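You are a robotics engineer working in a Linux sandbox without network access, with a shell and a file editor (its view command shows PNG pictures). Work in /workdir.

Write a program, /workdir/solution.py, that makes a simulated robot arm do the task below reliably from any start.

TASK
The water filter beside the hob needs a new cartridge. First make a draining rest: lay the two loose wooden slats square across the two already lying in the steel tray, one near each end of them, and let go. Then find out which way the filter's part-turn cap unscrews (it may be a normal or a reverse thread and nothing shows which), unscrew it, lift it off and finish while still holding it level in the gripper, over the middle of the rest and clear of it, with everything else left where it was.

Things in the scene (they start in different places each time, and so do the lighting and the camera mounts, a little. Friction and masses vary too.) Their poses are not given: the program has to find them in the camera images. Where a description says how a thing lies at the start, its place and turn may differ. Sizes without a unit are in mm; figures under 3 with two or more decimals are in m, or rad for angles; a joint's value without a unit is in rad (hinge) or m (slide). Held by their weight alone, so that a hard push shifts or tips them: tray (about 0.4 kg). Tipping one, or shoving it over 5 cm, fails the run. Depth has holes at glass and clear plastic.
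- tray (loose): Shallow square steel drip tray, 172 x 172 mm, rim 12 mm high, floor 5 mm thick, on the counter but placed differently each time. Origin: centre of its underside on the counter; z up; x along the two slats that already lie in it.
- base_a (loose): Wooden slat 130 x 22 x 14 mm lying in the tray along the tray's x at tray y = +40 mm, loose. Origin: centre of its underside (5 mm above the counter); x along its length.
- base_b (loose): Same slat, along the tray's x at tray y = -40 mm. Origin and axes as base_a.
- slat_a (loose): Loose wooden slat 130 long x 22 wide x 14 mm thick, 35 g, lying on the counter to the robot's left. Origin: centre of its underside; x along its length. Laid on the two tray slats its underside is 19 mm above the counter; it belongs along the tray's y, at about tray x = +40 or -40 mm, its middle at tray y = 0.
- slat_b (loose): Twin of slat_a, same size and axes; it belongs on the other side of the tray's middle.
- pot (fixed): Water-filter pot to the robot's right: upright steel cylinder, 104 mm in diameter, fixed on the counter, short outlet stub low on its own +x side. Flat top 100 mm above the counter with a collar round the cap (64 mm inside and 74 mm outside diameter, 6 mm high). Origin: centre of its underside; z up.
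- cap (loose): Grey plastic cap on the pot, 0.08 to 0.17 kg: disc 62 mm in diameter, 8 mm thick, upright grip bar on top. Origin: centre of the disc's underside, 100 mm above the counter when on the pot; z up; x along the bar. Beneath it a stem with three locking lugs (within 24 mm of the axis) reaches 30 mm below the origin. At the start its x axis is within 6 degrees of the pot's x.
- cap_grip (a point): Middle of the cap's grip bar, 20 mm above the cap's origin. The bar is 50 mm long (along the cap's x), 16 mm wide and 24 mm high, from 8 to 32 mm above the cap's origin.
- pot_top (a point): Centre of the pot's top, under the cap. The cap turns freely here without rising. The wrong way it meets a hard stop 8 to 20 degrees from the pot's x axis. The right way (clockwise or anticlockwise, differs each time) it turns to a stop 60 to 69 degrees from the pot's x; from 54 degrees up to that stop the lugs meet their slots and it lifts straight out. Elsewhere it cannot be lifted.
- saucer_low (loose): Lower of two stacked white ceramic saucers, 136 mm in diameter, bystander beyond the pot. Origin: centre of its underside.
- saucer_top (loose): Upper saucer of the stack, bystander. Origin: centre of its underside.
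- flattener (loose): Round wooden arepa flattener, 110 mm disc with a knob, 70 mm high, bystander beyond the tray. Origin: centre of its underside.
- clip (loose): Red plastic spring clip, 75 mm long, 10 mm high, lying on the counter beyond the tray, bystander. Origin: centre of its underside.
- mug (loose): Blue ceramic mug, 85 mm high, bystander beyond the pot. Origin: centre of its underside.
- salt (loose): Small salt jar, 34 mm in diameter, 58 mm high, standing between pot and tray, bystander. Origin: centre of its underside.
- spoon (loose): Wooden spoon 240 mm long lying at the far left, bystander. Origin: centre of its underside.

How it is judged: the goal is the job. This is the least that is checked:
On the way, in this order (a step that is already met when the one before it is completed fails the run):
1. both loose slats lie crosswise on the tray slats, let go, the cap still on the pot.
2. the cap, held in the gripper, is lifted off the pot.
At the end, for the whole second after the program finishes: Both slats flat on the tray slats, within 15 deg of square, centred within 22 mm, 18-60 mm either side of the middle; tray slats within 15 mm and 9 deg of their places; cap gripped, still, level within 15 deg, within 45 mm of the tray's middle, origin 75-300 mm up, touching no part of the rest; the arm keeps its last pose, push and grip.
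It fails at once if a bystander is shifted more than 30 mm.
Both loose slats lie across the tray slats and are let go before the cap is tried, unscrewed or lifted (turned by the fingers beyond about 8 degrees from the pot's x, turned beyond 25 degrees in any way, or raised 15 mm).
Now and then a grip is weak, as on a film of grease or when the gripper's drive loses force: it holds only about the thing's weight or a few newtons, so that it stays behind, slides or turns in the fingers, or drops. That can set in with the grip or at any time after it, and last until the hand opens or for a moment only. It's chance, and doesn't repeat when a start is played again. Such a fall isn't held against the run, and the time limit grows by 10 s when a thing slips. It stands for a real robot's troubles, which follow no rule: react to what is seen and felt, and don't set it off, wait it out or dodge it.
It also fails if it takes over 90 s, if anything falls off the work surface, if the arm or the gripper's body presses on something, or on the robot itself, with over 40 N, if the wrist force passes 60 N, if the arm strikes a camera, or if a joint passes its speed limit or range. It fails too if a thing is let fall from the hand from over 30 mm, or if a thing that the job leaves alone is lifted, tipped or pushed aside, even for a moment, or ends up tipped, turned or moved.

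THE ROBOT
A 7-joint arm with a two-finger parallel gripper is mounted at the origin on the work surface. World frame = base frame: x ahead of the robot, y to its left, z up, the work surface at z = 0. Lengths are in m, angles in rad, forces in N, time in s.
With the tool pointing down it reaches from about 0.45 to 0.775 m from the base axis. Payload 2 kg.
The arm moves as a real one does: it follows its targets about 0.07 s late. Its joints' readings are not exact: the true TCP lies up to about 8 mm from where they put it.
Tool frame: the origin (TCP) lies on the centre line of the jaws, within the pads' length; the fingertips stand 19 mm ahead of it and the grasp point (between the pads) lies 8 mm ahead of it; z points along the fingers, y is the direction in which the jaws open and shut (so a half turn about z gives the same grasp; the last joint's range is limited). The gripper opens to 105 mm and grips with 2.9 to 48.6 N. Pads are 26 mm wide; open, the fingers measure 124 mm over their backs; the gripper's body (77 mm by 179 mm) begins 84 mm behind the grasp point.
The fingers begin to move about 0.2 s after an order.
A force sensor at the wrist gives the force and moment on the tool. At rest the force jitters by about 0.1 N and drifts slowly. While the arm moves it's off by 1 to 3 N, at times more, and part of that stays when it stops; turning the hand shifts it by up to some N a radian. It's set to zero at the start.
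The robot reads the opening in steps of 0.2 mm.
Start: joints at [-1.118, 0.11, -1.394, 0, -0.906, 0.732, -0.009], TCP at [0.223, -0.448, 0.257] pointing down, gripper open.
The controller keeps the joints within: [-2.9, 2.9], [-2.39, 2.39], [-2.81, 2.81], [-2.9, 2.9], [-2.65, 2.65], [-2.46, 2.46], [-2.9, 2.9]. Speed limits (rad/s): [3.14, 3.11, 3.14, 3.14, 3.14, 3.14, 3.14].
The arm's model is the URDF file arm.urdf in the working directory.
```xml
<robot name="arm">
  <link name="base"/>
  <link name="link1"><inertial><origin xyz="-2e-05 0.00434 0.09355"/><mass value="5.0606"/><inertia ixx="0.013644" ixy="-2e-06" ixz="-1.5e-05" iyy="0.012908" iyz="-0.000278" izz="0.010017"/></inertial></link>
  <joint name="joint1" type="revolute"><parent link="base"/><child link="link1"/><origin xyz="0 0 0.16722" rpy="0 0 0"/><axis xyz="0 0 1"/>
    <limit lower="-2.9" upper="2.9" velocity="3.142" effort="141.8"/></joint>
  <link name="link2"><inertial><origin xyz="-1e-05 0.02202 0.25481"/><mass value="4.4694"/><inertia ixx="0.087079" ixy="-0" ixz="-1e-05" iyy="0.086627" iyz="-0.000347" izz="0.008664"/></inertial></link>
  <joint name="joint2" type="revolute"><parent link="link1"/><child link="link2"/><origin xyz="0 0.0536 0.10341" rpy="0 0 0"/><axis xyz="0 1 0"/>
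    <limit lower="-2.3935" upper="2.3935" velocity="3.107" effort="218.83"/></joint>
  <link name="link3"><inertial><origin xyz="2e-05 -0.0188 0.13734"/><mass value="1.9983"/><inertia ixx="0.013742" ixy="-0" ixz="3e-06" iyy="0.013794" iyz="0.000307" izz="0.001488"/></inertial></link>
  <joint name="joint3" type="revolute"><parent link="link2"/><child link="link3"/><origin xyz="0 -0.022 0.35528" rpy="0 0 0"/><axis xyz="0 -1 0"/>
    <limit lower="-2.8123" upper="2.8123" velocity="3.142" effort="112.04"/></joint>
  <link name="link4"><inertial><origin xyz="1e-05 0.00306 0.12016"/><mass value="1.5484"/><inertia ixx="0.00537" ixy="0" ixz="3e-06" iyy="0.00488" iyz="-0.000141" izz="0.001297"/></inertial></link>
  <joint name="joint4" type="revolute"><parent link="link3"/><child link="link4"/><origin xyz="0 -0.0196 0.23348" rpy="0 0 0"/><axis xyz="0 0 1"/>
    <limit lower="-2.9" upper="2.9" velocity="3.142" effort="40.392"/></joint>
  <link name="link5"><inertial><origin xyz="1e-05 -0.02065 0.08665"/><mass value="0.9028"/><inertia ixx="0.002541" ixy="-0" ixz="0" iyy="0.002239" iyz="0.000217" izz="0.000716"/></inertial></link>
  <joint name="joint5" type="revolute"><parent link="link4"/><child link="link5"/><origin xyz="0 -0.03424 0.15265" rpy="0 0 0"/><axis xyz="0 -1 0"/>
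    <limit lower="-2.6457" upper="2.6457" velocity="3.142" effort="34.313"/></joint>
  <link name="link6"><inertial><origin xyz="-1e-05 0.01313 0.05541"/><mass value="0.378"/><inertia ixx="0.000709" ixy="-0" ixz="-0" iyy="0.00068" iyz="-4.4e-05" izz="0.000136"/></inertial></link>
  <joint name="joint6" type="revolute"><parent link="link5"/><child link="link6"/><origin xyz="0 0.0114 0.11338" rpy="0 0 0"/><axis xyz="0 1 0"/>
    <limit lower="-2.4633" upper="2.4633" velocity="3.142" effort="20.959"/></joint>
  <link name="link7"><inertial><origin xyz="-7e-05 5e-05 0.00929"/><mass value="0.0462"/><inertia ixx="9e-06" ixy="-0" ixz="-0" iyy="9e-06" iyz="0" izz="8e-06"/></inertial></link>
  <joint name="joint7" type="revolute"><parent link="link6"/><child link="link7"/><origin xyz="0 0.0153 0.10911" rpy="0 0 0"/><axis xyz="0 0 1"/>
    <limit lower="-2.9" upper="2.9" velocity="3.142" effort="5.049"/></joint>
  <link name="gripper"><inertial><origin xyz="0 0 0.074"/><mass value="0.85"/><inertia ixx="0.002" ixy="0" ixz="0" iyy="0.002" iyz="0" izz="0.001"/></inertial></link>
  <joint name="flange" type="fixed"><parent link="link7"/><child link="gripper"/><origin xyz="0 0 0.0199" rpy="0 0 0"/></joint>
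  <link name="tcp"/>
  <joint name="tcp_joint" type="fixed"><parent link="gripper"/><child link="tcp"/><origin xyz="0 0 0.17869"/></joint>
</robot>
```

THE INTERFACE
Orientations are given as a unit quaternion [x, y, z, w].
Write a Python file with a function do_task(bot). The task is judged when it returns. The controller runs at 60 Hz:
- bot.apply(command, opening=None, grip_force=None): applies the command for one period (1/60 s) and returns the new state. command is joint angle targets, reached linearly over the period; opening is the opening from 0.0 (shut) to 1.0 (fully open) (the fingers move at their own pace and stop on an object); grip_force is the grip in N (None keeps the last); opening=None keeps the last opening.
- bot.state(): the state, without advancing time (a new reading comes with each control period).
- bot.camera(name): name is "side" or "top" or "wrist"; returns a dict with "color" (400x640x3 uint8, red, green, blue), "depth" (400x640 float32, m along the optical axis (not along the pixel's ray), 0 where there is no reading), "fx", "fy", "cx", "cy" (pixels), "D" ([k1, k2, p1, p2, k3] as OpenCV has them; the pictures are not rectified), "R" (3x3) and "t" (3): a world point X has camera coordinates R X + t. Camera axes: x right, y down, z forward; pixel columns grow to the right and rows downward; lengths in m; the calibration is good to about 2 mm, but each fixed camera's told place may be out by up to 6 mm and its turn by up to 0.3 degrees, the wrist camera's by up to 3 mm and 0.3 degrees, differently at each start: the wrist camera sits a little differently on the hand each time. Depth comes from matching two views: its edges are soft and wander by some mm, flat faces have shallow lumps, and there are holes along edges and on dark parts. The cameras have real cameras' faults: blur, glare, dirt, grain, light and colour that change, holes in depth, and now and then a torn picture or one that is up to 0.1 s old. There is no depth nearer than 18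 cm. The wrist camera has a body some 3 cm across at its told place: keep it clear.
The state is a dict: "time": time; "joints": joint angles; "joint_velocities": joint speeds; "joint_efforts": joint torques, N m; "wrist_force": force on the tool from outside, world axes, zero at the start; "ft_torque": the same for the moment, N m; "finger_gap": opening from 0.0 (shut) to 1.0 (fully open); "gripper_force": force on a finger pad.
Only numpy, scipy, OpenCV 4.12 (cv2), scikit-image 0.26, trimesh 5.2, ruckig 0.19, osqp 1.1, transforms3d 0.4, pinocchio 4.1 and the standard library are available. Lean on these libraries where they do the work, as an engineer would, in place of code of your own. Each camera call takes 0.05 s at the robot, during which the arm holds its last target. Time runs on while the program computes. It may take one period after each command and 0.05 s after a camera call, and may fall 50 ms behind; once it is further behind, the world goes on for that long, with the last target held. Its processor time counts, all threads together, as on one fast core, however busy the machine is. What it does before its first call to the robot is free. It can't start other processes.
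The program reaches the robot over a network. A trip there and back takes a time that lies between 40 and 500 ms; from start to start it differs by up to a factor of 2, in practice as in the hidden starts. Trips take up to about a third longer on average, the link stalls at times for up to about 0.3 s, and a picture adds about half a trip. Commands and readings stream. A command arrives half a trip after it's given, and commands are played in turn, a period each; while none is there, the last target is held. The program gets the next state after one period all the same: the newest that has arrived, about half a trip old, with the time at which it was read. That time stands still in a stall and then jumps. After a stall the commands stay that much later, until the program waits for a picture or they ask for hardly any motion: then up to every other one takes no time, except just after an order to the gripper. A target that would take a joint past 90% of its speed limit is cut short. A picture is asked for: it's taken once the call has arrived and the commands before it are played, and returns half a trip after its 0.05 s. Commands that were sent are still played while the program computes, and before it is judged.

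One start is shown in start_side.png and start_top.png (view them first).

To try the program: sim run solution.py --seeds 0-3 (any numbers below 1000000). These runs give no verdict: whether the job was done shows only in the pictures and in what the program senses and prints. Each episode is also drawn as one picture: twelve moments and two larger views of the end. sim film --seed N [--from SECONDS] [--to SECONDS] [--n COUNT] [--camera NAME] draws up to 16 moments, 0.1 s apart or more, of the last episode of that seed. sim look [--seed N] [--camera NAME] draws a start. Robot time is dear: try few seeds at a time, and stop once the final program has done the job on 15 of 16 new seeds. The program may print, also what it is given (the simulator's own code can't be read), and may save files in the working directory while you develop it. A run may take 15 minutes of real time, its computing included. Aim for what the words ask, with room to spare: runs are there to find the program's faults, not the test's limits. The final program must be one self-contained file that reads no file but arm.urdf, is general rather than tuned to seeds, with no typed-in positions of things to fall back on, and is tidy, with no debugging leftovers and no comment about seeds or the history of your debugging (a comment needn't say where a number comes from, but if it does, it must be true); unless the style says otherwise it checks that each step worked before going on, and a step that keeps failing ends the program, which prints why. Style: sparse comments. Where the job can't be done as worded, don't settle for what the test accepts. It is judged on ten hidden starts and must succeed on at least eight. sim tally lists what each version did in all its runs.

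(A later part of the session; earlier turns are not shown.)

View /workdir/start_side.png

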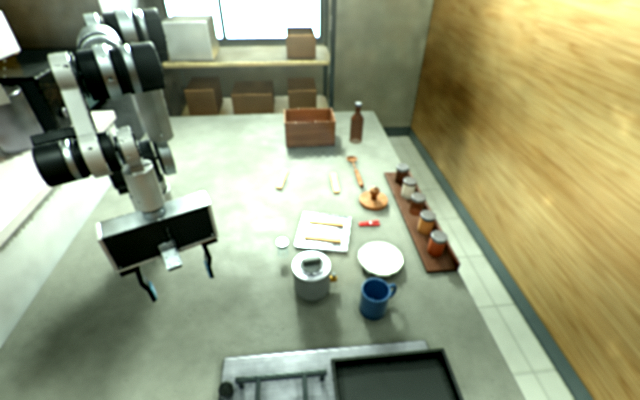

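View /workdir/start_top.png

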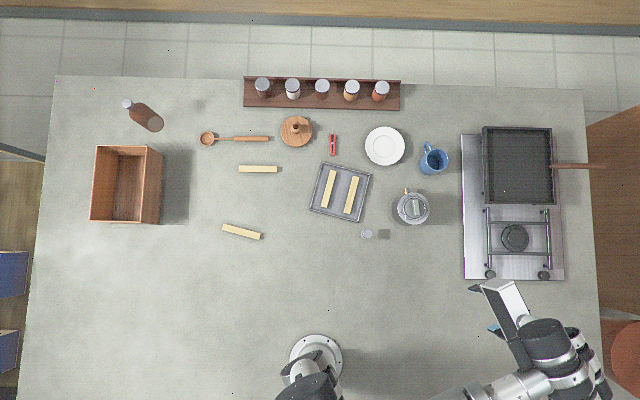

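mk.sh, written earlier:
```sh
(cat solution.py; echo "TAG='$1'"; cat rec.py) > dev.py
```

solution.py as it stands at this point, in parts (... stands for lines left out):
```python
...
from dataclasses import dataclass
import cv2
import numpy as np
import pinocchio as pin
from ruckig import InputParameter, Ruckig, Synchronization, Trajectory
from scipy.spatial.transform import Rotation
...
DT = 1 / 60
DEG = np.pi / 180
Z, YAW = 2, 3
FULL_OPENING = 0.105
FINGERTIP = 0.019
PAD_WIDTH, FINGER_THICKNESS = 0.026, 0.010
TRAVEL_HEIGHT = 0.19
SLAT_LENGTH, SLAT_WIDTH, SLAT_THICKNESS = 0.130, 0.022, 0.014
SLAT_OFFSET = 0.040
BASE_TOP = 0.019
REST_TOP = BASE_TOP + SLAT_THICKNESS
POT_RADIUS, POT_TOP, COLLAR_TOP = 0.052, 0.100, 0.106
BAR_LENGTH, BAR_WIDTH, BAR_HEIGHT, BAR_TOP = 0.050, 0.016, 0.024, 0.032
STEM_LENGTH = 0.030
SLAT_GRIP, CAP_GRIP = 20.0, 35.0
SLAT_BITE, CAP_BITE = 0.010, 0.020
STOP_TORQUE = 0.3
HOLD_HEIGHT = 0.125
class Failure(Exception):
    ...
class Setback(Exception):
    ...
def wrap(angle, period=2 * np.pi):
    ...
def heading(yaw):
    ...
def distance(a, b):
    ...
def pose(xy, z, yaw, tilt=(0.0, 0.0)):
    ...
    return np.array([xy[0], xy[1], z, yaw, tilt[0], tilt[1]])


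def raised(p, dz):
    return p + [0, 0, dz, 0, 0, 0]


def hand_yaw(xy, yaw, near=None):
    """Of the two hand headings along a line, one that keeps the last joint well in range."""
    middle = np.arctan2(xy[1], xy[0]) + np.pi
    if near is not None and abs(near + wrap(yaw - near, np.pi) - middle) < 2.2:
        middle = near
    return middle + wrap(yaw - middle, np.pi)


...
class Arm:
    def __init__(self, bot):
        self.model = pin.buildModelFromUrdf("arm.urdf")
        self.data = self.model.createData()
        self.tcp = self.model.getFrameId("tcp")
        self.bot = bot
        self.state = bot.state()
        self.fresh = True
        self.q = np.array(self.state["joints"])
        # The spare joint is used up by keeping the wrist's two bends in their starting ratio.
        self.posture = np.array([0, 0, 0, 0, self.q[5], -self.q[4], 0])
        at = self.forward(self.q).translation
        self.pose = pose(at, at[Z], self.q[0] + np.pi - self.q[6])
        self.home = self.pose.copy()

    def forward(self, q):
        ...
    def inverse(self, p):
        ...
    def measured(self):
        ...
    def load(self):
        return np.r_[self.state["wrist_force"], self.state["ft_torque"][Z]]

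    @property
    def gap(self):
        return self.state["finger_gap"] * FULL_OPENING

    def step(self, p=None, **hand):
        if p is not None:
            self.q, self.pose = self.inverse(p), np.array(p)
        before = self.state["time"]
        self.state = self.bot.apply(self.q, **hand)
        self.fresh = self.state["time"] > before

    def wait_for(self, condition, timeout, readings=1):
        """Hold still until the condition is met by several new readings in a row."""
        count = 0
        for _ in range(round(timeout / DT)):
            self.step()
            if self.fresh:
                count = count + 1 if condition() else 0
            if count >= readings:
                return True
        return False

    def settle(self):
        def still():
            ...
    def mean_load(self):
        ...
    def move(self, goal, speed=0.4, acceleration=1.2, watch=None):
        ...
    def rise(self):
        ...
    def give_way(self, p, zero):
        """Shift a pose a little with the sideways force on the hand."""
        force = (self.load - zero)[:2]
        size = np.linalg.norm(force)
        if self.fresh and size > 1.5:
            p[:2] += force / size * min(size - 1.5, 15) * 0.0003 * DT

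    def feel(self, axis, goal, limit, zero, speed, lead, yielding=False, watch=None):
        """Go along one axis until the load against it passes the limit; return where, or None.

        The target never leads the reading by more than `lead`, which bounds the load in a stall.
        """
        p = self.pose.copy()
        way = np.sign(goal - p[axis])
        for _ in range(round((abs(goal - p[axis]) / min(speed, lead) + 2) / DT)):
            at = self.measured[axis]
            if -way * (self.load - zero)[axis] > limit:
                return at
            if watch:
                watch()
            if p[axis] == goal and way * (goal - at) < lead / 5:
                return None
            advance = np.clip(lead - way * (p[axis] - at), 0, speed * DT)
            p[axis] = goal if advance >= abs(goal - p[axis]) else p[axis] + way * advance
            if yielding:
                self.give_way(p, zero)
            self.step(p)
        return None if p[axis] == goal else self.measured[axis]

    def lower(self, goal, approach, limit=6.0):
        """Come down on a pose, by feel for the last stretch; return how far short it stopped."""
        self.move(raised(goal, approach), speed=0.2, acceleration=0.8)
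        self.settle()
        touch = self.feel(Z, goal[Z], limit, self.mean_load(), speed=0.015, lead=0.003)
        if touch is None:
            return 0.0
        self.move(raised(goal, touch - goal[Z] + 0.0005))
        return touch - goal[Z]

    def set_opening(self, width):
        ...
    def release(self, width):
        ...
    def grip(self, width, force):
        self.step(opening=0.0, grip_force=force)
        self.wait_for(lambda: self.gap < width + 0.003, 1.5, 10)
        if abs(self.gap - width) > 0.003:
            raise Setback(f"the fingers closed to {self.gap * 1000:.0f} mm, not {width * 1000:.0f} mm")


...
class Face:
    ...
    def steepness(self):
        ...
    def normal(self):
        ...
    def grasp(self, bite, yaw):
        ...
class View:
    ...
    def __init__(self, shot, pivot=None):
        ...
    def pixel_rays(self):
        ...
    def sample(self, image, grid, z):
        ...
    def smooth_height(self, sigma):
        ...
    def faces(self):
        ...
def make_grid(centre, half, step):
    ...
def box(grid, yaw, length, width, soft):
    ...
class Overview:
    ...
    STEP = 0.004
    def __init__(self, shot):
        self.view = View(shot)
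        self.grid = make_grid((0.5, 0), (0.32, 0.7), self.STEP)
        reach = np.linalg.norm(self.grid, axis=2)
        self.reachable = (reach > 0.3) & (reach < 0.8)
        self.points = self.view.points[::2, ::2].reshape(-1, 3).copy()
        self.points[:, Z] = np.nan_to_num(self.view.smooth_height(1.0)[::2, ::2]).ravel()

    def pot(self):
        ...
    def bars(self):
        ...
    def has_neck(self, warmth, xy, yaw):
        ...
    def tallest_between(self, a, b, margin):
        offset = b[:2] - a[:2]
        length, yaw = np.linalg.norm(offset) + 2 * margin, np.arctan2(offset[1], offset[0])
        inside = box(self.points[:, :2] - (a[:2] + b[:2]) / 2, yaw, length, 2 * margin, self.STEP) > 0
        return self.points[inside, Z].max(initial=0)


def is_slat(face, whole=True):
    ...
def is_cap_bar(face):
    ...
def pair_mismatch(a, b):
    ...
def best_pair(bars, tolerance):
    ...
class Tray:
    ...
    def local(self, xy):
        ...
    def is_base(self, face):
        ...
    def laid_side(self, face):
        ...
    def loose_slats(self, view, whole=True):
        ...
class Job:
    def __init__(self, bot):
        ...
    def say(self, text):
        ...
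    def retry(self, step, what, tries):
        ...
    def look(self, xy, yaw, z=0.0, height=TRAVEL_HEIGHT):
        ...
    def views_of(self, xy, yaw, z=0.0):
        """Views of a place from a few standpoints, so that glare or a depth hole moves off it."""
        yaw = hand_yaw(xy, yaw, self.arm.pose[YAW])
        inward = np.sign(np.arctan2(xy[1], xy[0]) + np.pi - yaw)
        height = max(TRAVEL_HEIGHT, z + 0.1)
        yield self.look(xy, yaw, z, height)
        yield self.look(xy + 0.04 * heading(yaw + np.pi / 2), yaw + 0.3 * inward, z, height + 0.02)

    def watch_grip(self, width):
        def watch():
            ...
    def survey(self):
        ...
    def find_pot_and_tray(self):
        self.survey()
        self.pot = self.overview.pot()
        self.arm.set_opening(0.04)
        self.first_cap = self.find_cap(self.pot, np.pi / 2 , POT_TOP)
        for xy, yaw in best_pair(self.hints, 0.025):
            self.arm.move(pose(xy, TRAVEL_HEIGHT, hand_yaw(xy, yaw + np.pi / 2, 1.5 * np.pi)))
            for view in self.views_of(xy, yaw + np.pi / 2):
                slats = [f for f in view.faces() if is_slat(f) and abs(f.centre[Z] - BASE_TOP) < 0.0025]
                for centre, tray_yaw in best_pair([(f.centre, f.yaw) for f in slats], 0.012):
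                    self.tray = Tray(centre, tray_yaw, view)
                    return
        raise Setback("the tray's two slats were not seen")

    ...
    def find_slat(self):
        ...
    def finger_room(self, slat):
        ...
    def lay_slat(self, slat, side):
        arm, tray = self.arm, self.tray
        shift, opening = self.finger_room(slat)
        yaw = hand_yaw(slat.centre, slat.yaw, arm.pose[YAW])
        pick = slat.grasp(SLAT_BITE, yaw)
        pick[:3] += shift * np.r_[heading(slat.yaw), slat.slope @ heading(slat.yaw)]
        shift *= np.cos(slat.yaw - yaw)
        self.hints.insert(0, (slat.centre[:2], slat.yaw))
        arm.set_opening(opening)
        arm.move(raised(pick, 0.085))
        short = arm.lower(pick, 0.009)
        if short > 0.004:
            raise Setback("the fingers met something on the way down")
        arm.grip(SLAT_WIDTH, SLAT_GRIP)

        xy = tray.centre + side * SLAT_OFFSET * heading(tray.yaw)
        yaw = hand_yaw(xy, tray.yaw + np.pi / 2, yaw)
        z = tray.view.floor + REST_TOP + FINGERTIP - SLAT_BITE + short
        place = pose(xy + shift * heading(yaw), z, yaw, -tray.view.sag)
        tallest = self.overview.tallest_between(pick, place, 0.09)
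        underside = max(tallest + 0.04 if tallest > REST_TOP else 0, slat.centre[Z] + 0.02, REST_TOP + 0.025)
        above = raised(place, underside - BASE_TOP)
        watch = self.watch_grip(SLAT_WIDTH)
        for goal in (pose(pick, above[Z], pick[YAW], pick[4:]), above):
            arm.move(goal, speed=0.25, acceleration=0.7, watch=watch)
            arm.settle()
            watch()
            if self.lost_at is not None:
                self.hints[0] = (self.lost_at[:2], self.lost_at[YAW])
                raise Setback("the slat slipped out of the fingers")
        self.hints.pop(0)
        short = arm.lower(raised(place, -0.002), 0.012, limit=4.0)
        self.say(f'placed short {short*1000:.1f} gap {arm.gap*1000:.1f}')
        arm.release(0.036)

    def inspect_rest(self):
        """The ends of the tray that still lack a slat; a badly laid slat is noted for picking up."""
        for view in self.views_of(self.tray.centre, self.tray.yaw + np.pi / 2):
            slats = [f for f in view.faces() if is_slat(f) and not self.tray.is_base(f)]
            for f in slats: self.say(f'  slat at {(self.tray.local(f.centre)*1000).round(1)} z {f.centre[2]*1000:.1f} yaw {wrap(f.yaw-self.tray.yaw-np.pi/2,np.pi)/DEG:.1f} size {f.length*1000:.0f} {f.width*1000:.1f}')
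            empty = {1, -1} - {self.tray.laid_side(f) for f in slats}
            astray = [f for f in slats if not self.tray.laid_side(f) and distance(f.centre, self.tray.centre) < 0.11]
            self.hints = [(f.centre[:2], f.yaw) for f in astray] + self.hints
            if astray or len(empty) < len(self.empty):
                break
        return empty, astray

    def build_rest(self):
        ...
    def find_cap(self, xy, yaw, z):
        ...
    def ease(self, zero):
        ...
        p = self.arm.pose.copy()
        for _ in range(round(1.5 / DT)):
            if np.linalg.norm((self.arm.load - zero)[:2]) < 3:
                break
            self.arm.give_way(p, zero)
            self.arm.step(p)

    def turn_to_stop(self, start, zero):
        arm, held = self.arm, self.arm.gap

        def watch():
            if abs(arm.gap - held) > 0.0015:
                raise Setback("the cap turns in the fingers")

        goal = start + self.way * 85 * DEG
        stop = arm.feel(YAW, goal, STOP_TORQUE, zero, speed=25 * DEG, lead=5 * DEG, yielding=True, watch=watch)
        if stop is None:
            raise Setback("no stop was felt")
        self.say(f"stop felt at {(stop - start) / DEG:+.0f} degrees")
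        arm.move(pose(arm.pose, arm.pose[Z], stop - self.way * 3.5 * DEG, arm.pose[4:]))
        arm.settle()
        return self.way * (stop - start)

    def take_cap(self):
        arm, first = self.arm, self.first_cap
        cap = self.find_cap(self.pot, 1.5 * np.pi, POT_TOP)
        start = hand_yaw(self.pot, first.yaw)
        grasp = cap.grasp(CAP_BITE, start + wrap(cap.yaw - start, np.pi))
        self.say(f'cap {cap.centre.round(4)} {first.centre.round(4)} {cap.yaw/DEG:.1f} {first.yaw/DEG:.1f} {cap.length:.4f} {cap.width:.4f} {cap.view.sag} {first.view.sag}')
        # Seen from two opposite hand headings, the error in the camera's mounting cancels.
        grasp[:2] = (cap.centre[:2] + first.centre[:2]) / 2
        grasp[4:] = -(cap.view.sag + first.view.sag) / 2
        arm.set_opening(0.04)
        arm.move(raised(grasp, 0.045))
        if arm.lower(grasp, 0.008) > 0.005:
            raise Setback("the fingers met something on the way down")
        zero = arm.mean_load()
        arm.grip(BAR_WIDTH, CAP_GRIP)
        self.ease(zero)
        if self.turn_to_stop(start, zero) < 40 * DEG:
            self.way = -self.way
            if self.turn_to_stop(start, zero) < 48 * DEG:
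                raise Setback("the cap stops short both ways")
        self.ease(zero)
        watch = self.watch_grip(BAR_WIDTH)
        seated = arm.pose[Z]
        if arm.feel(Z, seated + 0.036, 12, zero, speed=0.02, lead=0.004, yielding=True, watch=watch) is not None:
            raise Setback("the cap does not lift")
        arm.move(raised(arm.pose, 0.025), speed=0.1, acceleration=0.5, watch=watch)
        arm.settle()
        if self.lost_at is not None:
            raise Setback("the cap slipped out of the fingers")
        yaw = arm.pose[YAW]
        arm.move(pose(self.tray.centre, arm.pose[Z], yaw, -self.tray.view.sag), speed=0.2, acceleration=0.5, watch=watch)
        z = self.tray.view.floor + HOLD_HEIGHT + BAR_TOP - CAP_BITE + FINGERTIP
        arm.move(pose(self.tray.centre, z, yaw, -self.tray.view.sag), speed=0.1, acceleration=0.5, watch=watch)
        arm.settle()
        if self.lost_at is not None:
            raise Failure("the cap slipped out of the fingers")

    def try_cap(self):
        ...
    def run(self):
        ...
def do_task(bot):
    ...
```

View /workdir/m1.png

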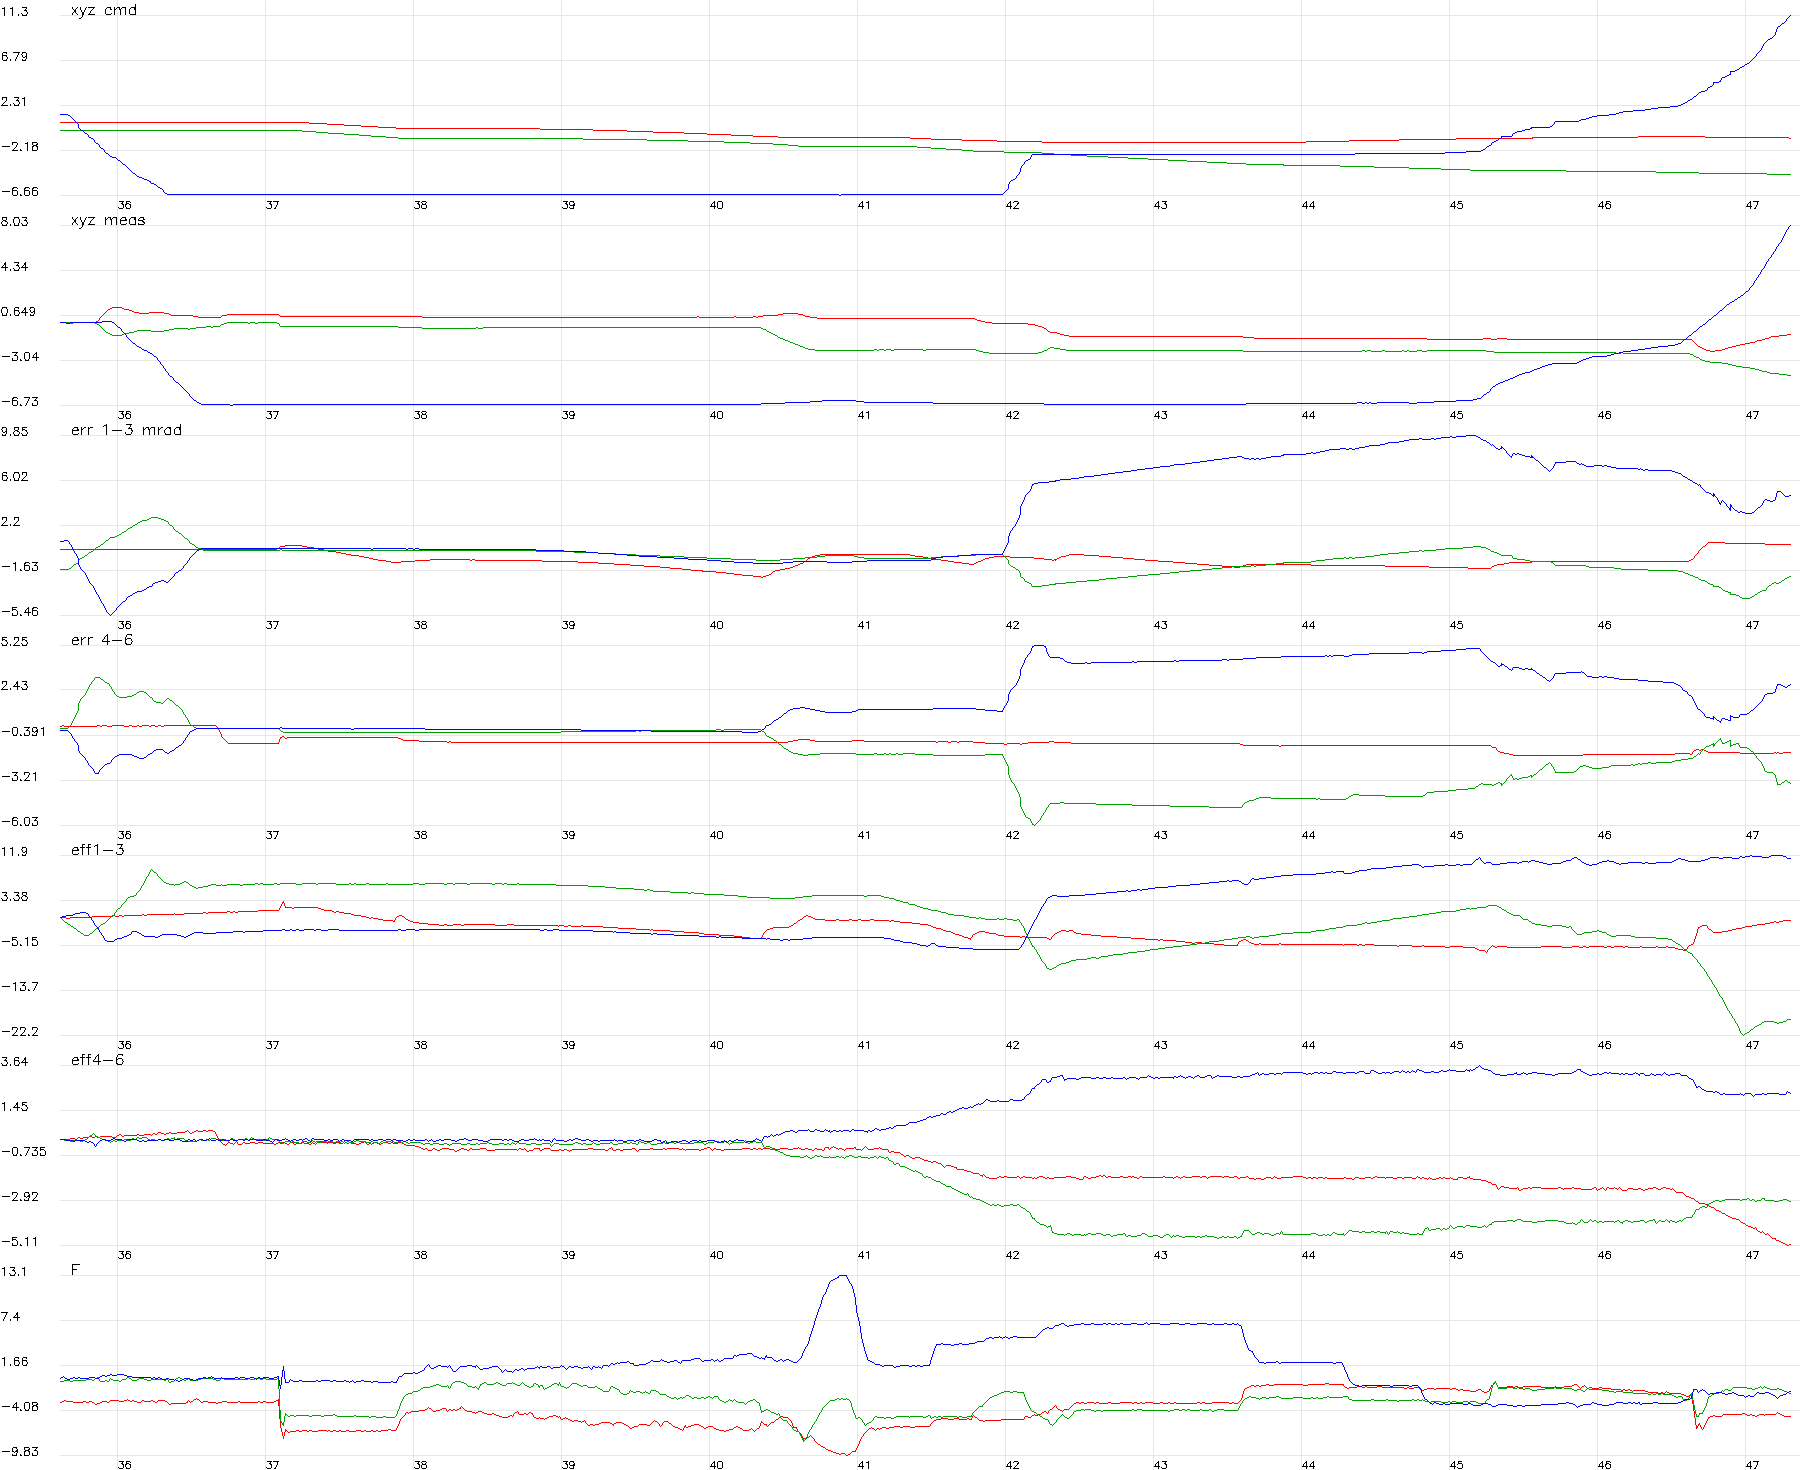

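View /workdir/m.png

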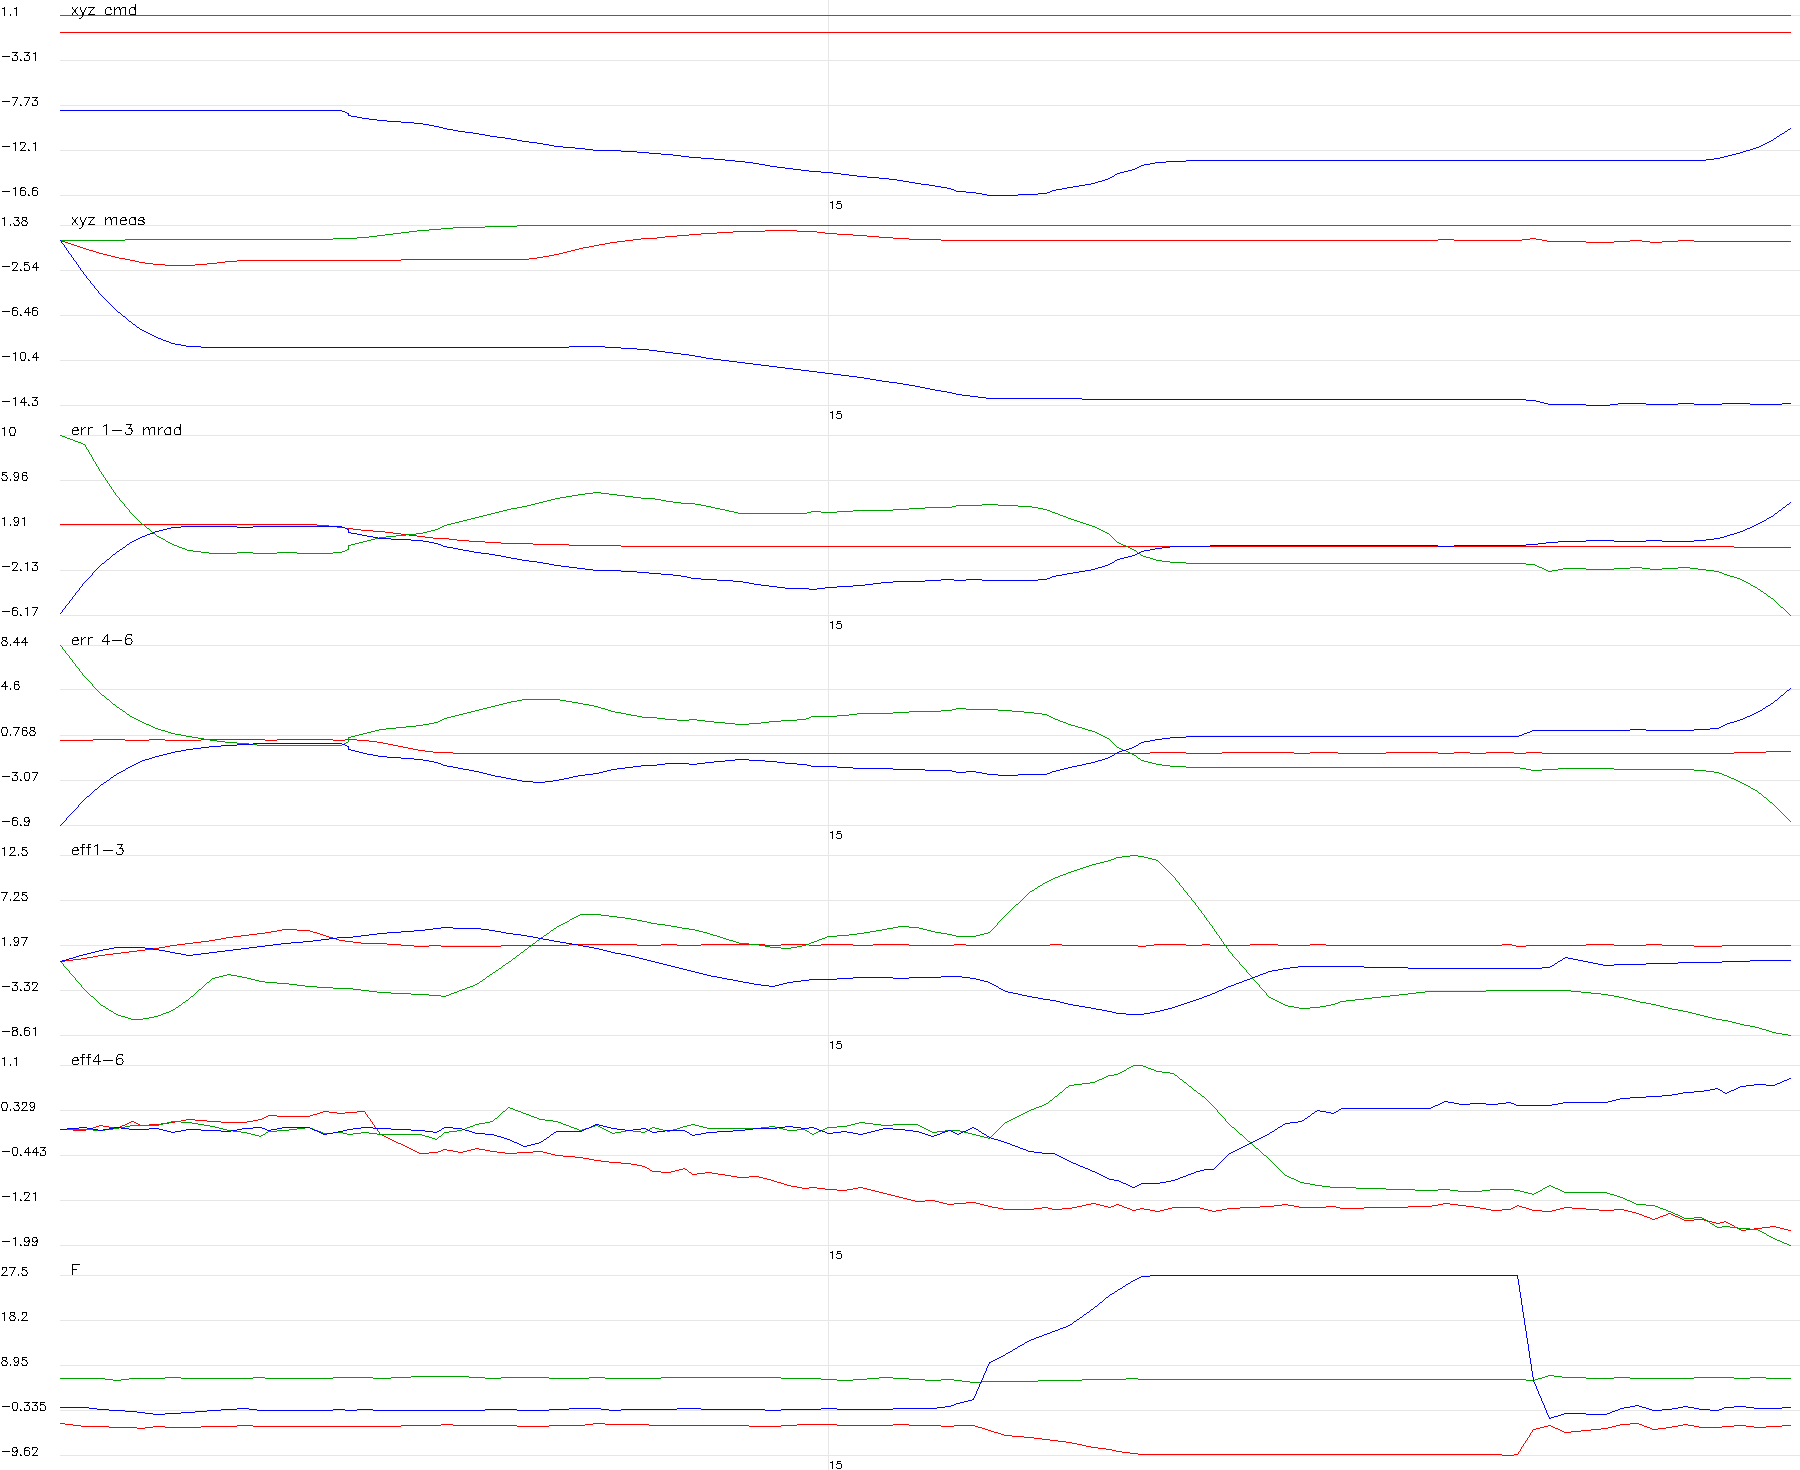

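```bash
cd /workdir; python - <<'E'
s=open('solution.py').read()
def rep(a,b):
    global s
    assert s.count(a)==1,(s.count(a),a)
    s=s.replace(a,b)
rep('''        self.points = self.view.points[::2, ::2].reshape(-1, 3).copy()
        self.points[:, Z] = np.nan_to_num(self.view.smooth_height(1.0)[::2, ::2]).ravel()
''','''        height = np.nan_to_num(self.view.height)
        self.points = self.view.points[self.view.seen & (np.abs(height - cv2.medianBlur(height, 5)) < 0.006)]
''')
rep('''        return self.points[inside, Z].max(initial=0)
''','''        return np.sort(self.points[inside, Z])[-8:].min(initial=POT_TOP + BAR_TOP)
''')
rep('''        if self.fresh and size > 1.5:
            p[:2] += force / size * min(size - 1.5, 15) * 0.0003 * DT
''','''        if self.fresh and size > 5:
            p[:2] += force / size * min(size - 5, 10) * 0.0004 * DT
''')
rep('''            advance = np.clip(lead - way * (p[axis] - at), 0, speed * DT)
''','''            advance = np.clip(lead - way * (p[axis] - at), 0, speed * DT) * (self.silent < 4)
''')
rep('''        self.fresh = self.state["time"] > before
''','''        self.silent = 0 if self.state["time"] > before else self.silent + 1
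''')
rep("        self.fresh = True\n","        self.silent = 0\n        self.grip_force = 0.0\n")
s=s.replace("if self.fresh and size","if not self.silent and size").replace("if self.fresh:","if not self.silent:")
rep('''    def step(self, p=None''','''    @property
    def weak(self):
        return self.state["gripper_force"] < self.grip_force / 2

    def step(self, p=None''')
rep('''        self.step(opening=0.0, grip_force=force)
        self.wait_for(lambda: self.gap < width + 0.003, 1.5, 10)
        if abs(self.gap - width) > 0.003:
            raise Setback(f"the fingers closed to {self.gap * 1000:.0f} mm, not {width * 1000:.0f} mm")
''','''        self.grip_force = force
        for _ in range(3):
            self.step(opening=0.0, grip_force=force)
            self.wait_for(lambda: self.gap < width + 0.003, 1.5, 10)
            if abs(self.gap - width) > 0.003:
                raise Setback(f"the fingers closed to {self.gap * 1000:.0f} mm, not {width * 1000:.0f} mm")
            if not self.weak:
                return
            print('weak at grip')
            self.release(width + 0.014)
        raise Setback("the grip stays weak")
''')
rep("short = arm.lower(raised(place, -0.002), 0.012, limit=4.0)","short = arm.lower(place, 0.012, limit=4.0)")
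rep("speed=0.015, lead=0.003)","speed=0.012, lead=0.003)")
rep('''        yaw = hand_yaw(xy, yaw, self.arm.pose[YAW])
        inward = np.sign(np.arctan2(xy[1], xy[0]) + np.pi - yaw)
''','''        inward = np.sign(facing_base(xy) - yaw)
''')
rep('''def hand_yaw(xy, yaw, near=None):''','''def facing_base(xy):
    """The hand heading at which the last joint is in the middle of its range."""
    return np.arctan2(xy[1], xy[0]) + np.pi


def hand_yaw(xy, yaw, near=None):''')
rep("middle = np.arctan2(xy[1], xy[0]) + np.pi","middle = facing_base(xy)")
rep("self.find_cap(self.pot, np.pi / 2 , POT_TOP)","self.find_cap(self.pot, facing_base(self.pot) - 70 * DEG, POT_TOP)")
rep('''            self.arm.move(pose(xy, TRAVEL_HEIGHT, hand_yaw(xy, yaw + np.pi / 2, 1.5 * np.pi)))
            for view in self.views_of(xy, yaw + np.pi / 2):
''','''            for view in self.views_of(xy, hand_yaw(xy, yaw + np.pi / 2, facing_base(xy) + np.pi / 2)):
''')
rep("self.views_of(self.tray.centre, self.tray.yaw + np.pi / 2)","self.views_of(self.tray.centre, hand_yaw(self.tray.centre, self.tray.yaw + np.pi / 2, self.arm.pose[YAW]))")
rep("self.find_cap(self.pot, 1.5 * np.pi, POT_TOP)","self.find_cap(self.pot, facing_base(self.pot) + 110 * DEG, POT_TOP)")
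a=s.index("    def ease("); b=s.index("    def turn_to_stop")
s=s[:a]+s[b:]
s=s.replace("        self.ease(zero)\n","")
rep('''        if arm.feel(Z, seated + 0.036, 12, zero, speed=0.02, lead=0.004, yielding=True, watch=watch) is not None:
            raise Setback("the cap does not lift")
''','''        for rise, speed in ((0.010, 0.010), (0.036, 0.03)):
            if arm.feel(Z, seated + rise, 12, zero, speed, lead=0.01, yielding=True, watch=watch) is not None:
                raise Setback("the cap does not lift")
''')
rep("way * (goal - at) < lead / 5","way * (goal - at) < lead / 2")
open('solution.py','w').write(s)
E
cat >> rec.py <<'E'
        L=r.log; ev=[]; g0=None; force=0; closed=False
        for q,o,f,st in L:
            if f: force=f
            if o is not None: closed=(o==0); g0=None if not closed else g0
            if closed and g0 is None and st['gripper_force']>0.5: g0=st['time']; w=None; ev.append('grip@%.1f'%g0)
            if closed and g0 is not None and st['time']>g0+.05:
                wk=st['gripper_force']<force*.6
                if wk and w is None: w=st['time']; ev.append('WEAK+%.2f'%(w-g0))
                if not wk and w is not None: ev.append('back after %.2f'%(st['time']-w)); w=None
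        print(' '.join(ev))
E
sh mk.sh b; sim run dev.py --seeds 1-6
```

```text
seed 1: ran (49.2 s, 0.43 s of it while the program computed)
  peaks (forces smoothed over 0.04 s; joint_speed as a share of its limit): {'wrist_N': 17.32, 'joint_speed': 0.59}
  printed:
     15.3 s  placed short 0.0 gap 21.8
     17.7 s    slat at [-35.1  -2. ] z 33.0 yaw -0.1 size 127 23.1
     28.2 s  placed short 0.0 gap 22.0
     30.4 s    slat at [-34.9  -1.6] z 33.1 yaw 0.2 size 126 22.2
     30.4 s    slat at [45.   1.1] z 33.1 yaw -0.1 size 127 21.8
     30.4 s  both slats lie across the tray
     32.3 s  cap [ 0.5095 -0.3688  0.1319] [ 0.5164 -0.37    0.1319] -150.1 -150.8 0.0485 0.0151 [0.01267043 0.00894014] [0.00577157 0.01319861]
     39.3 s  stop felt at +72 degrees
     47.8 s  the cap is held over the rest
    saved b_5166
    grip@10.8 grip@23.0 WEAK+0.22 grip@35.8
seed 2: ran (47.96 s, 0.47 s of it while the program computed)
  peaks (forces smoothed over 0.04 s; joint_speed as a share of its limit): {'wrist_N': 9.61, 'joint_speed': 0.53}
  printed:
     16.4 s  placed short 0.0 gap 21.8
     18.9 s    slat at [41.1  2.1] z 33.1 yaw 0.2 size 125 22.8
     28.7 s  placed short 0.0 gap 21.8
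     31.0 s    slat at [-37.9   0.2] z 33.0 yaw 0.2 size 125 22.0
     31.0 s    slat at [41.2  1.3] z 33.0 yaw -0.3 size 123 22.8
     31.0 s  both slats lie across the tray
     32.8 s  cap [ 0.5498 -0.3502  0.1316] [ 0.5526 -0.348   0.1316] 154.2 154.6 0.0479 0.0151 [0.01107343 0.01351039] [0.00580011 0.00968022]
     40.5 s  stop felt at +62 degrees
     46.5 s  the cap is held over the rest
    saved b_0766
    grip@11.2 grip@23.9 WEAK+1.31 grip@36.8
seed 3: ran (46.82 s, 0.47 s of it while the program computed)
  peaks (forces smoothed over 0.04 s; joint_speed as a share of its limit): {'wrist_N': 14.22, 'joint_speed': 0.57}
  printed:
     14.8 s  placed short 0.0 gap 21.8
     17.2 s    slat at [-362.8  -77.1] z 11.6 yaw 18.2 size 126 20.2
     17.2 s    slat at [41.4  0.6] z 32.6 yaw 0.0 size 126 21.8
     27.1 s  placed short 0.0 gap 21.8
     29.4 s    slat at [-365.1  -76.6] z 11.6 yaw 17.6 size 131 23.6
     29.4 s    slat at [-38.   -1.2] z 32.7 yaw -0.4 size 125 22.0
     29.4 s    slat at [41.9  1.1] z 32.7 yaw -0.3 size 125 22.9
     29.4 s  both slats lie across the tray
     31.4 s  cap [ 0.5182 -0.3816  0.1311] [ 0.5202 -0.3842  0.1311] 178.3 178.1 0.0474 0.0147 [0.01263594 0.00760041] [0.00625649 0.01427418]
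     38.7 s  stop felt at +69 degrees
     45.4 s  the cap is held over the rest
    saved b_9202
    grip@10.3 grip@22.3 grip@35.1
seed 4: ran (46.88 s, 0.41 s of it while the program computed)
  peaks (forces smoothed over 0.04 s; joint_speed as a share of its limit): {'wrist_N': 11.94, 'joint_speed': 0.51}
  printed:
     15.8 s  placed short 0.0 gap 21.8
     18.1 s    slat at [42.5 -0.4] z 32.8 yaw 0.1 size 125 22.7
     27.4 s  placed short 0.0 gap 21.8
     29.7 s    slat at [-36.9  -1.8] z 32.7 yaw 0.2 size 127 21.7
     29.7 s    slat at [42.8 -0.4] z 32.9 yaw 0.1 size 124 22.3
     29.7 s  both slats lie across the tray
     31.5 s  cap [ 0.5858 -0.3228  0.1316] [ 0.5888 -0.3261  0.1318] 164.0 164.6 0.0474 0.0147 [0.01168273 0.01053539] [0.00403184 0.01364296]
     39.0 s  stop felt at +61 degrees
     45.5 s  the cap is held over the rest
    saved b_9091
    grip@11.0 grip@23.0 grip@35.6
seed 5: ran (49.23 s, 0.45 s of it while the program computed)
  peaks (forces smoothed over 0.04 s; joint_speed as a share of its limit): {'wrist_N': 14.67, 'joint_speed': 0.61}
  printed:
     15.1 s  placed short 0.0 gap 21.8
     17.4 s    slat at [40.9 -0.3] z 32.7 yaw 0.2 size 125 21.9
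     26.3 s  placed short 0.0 gap 21.8
     28.6 s    slat at [-38.4   0.2] z 32.6 yaw 0.0 size 126 22.0
     28.6 s    slat at [41.2  0.1] z 32.7 yaw 0.1 size 126 21.8
     28.6 s  both slats lie across the tray
     30.7 s  cap [ 0.5003 -0.3934  0.1311] [ 0.4998 -0.3994  0.1311] 158.7 159.5 0.0473 0.0152 [0.01195905 0.01022495] [0.0074995 0.0108998]
     35.7 s  stop felt at +18 degrees
     40.8 s  stop felt at -66 degrees
     47.8 s  the cap is held over the rest
    saved b_0501
    grip@10.8 grip@22.1 grip@34.7
seed 6: ran (48.83 s, 0.45 s of it while the program computed)
  peaks (forces smoothed over 0.04 s; joint_speed as a share of its limit): {'wrist_N': 14.56, 'joint_speed': 0.55}
  printed:
     15.1 s  placed short 0.0 gap 21.8
     17.4 s    slat at [-201.2  -38.1] z 14.0 yaw -11.7 size 128 25.1
     17.4 s    slat at [41.3  1.5] z 33.2 yaw 0.1 size 128 22.0
     26.1 s  placed short 0.0 gap 21.8
     28.4 s    slat at [-38.7  -0.6] z 33.1 yaw 0.3 size 126 22.5
     28.4 s    slat at [41.6  1.2] z 33.2 yaw 0.2 size 128 21.7
     28.4 s  both slats lie across the tray
     30.5 s  cap [ 0.5357 -0.343   0.1325] [ 0.5376 -0.3445  0.1325] 173.9 174.5 0.0472 0.0154 [0.01219024 0.00908683] [0.00499382 0.01398066]
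     35.5 s  stop felt at +22 degrees
     40.5 s  stop felt at -62 degrees
     47.4 s  the cap is held over the rest
    saved b_7511
    grip@10.4 grip@22.0 grip@34.3
seed 1 drawn, picture: /workdir/pics/film_13_1.png
seed 2 drawn, picture: /workdir/pics/film_13_2.png
seed 3 drawn, picture: /workdir/pics/film_13_3.png
seed 4 drawn, picture: /workdir/pics/film_13_4.png
seed 5 drawn, picture: /workdir/pics/film_13_5.png
seed 6 drawn, picture: /workdir/pics/film_13_6.png
6 run
```

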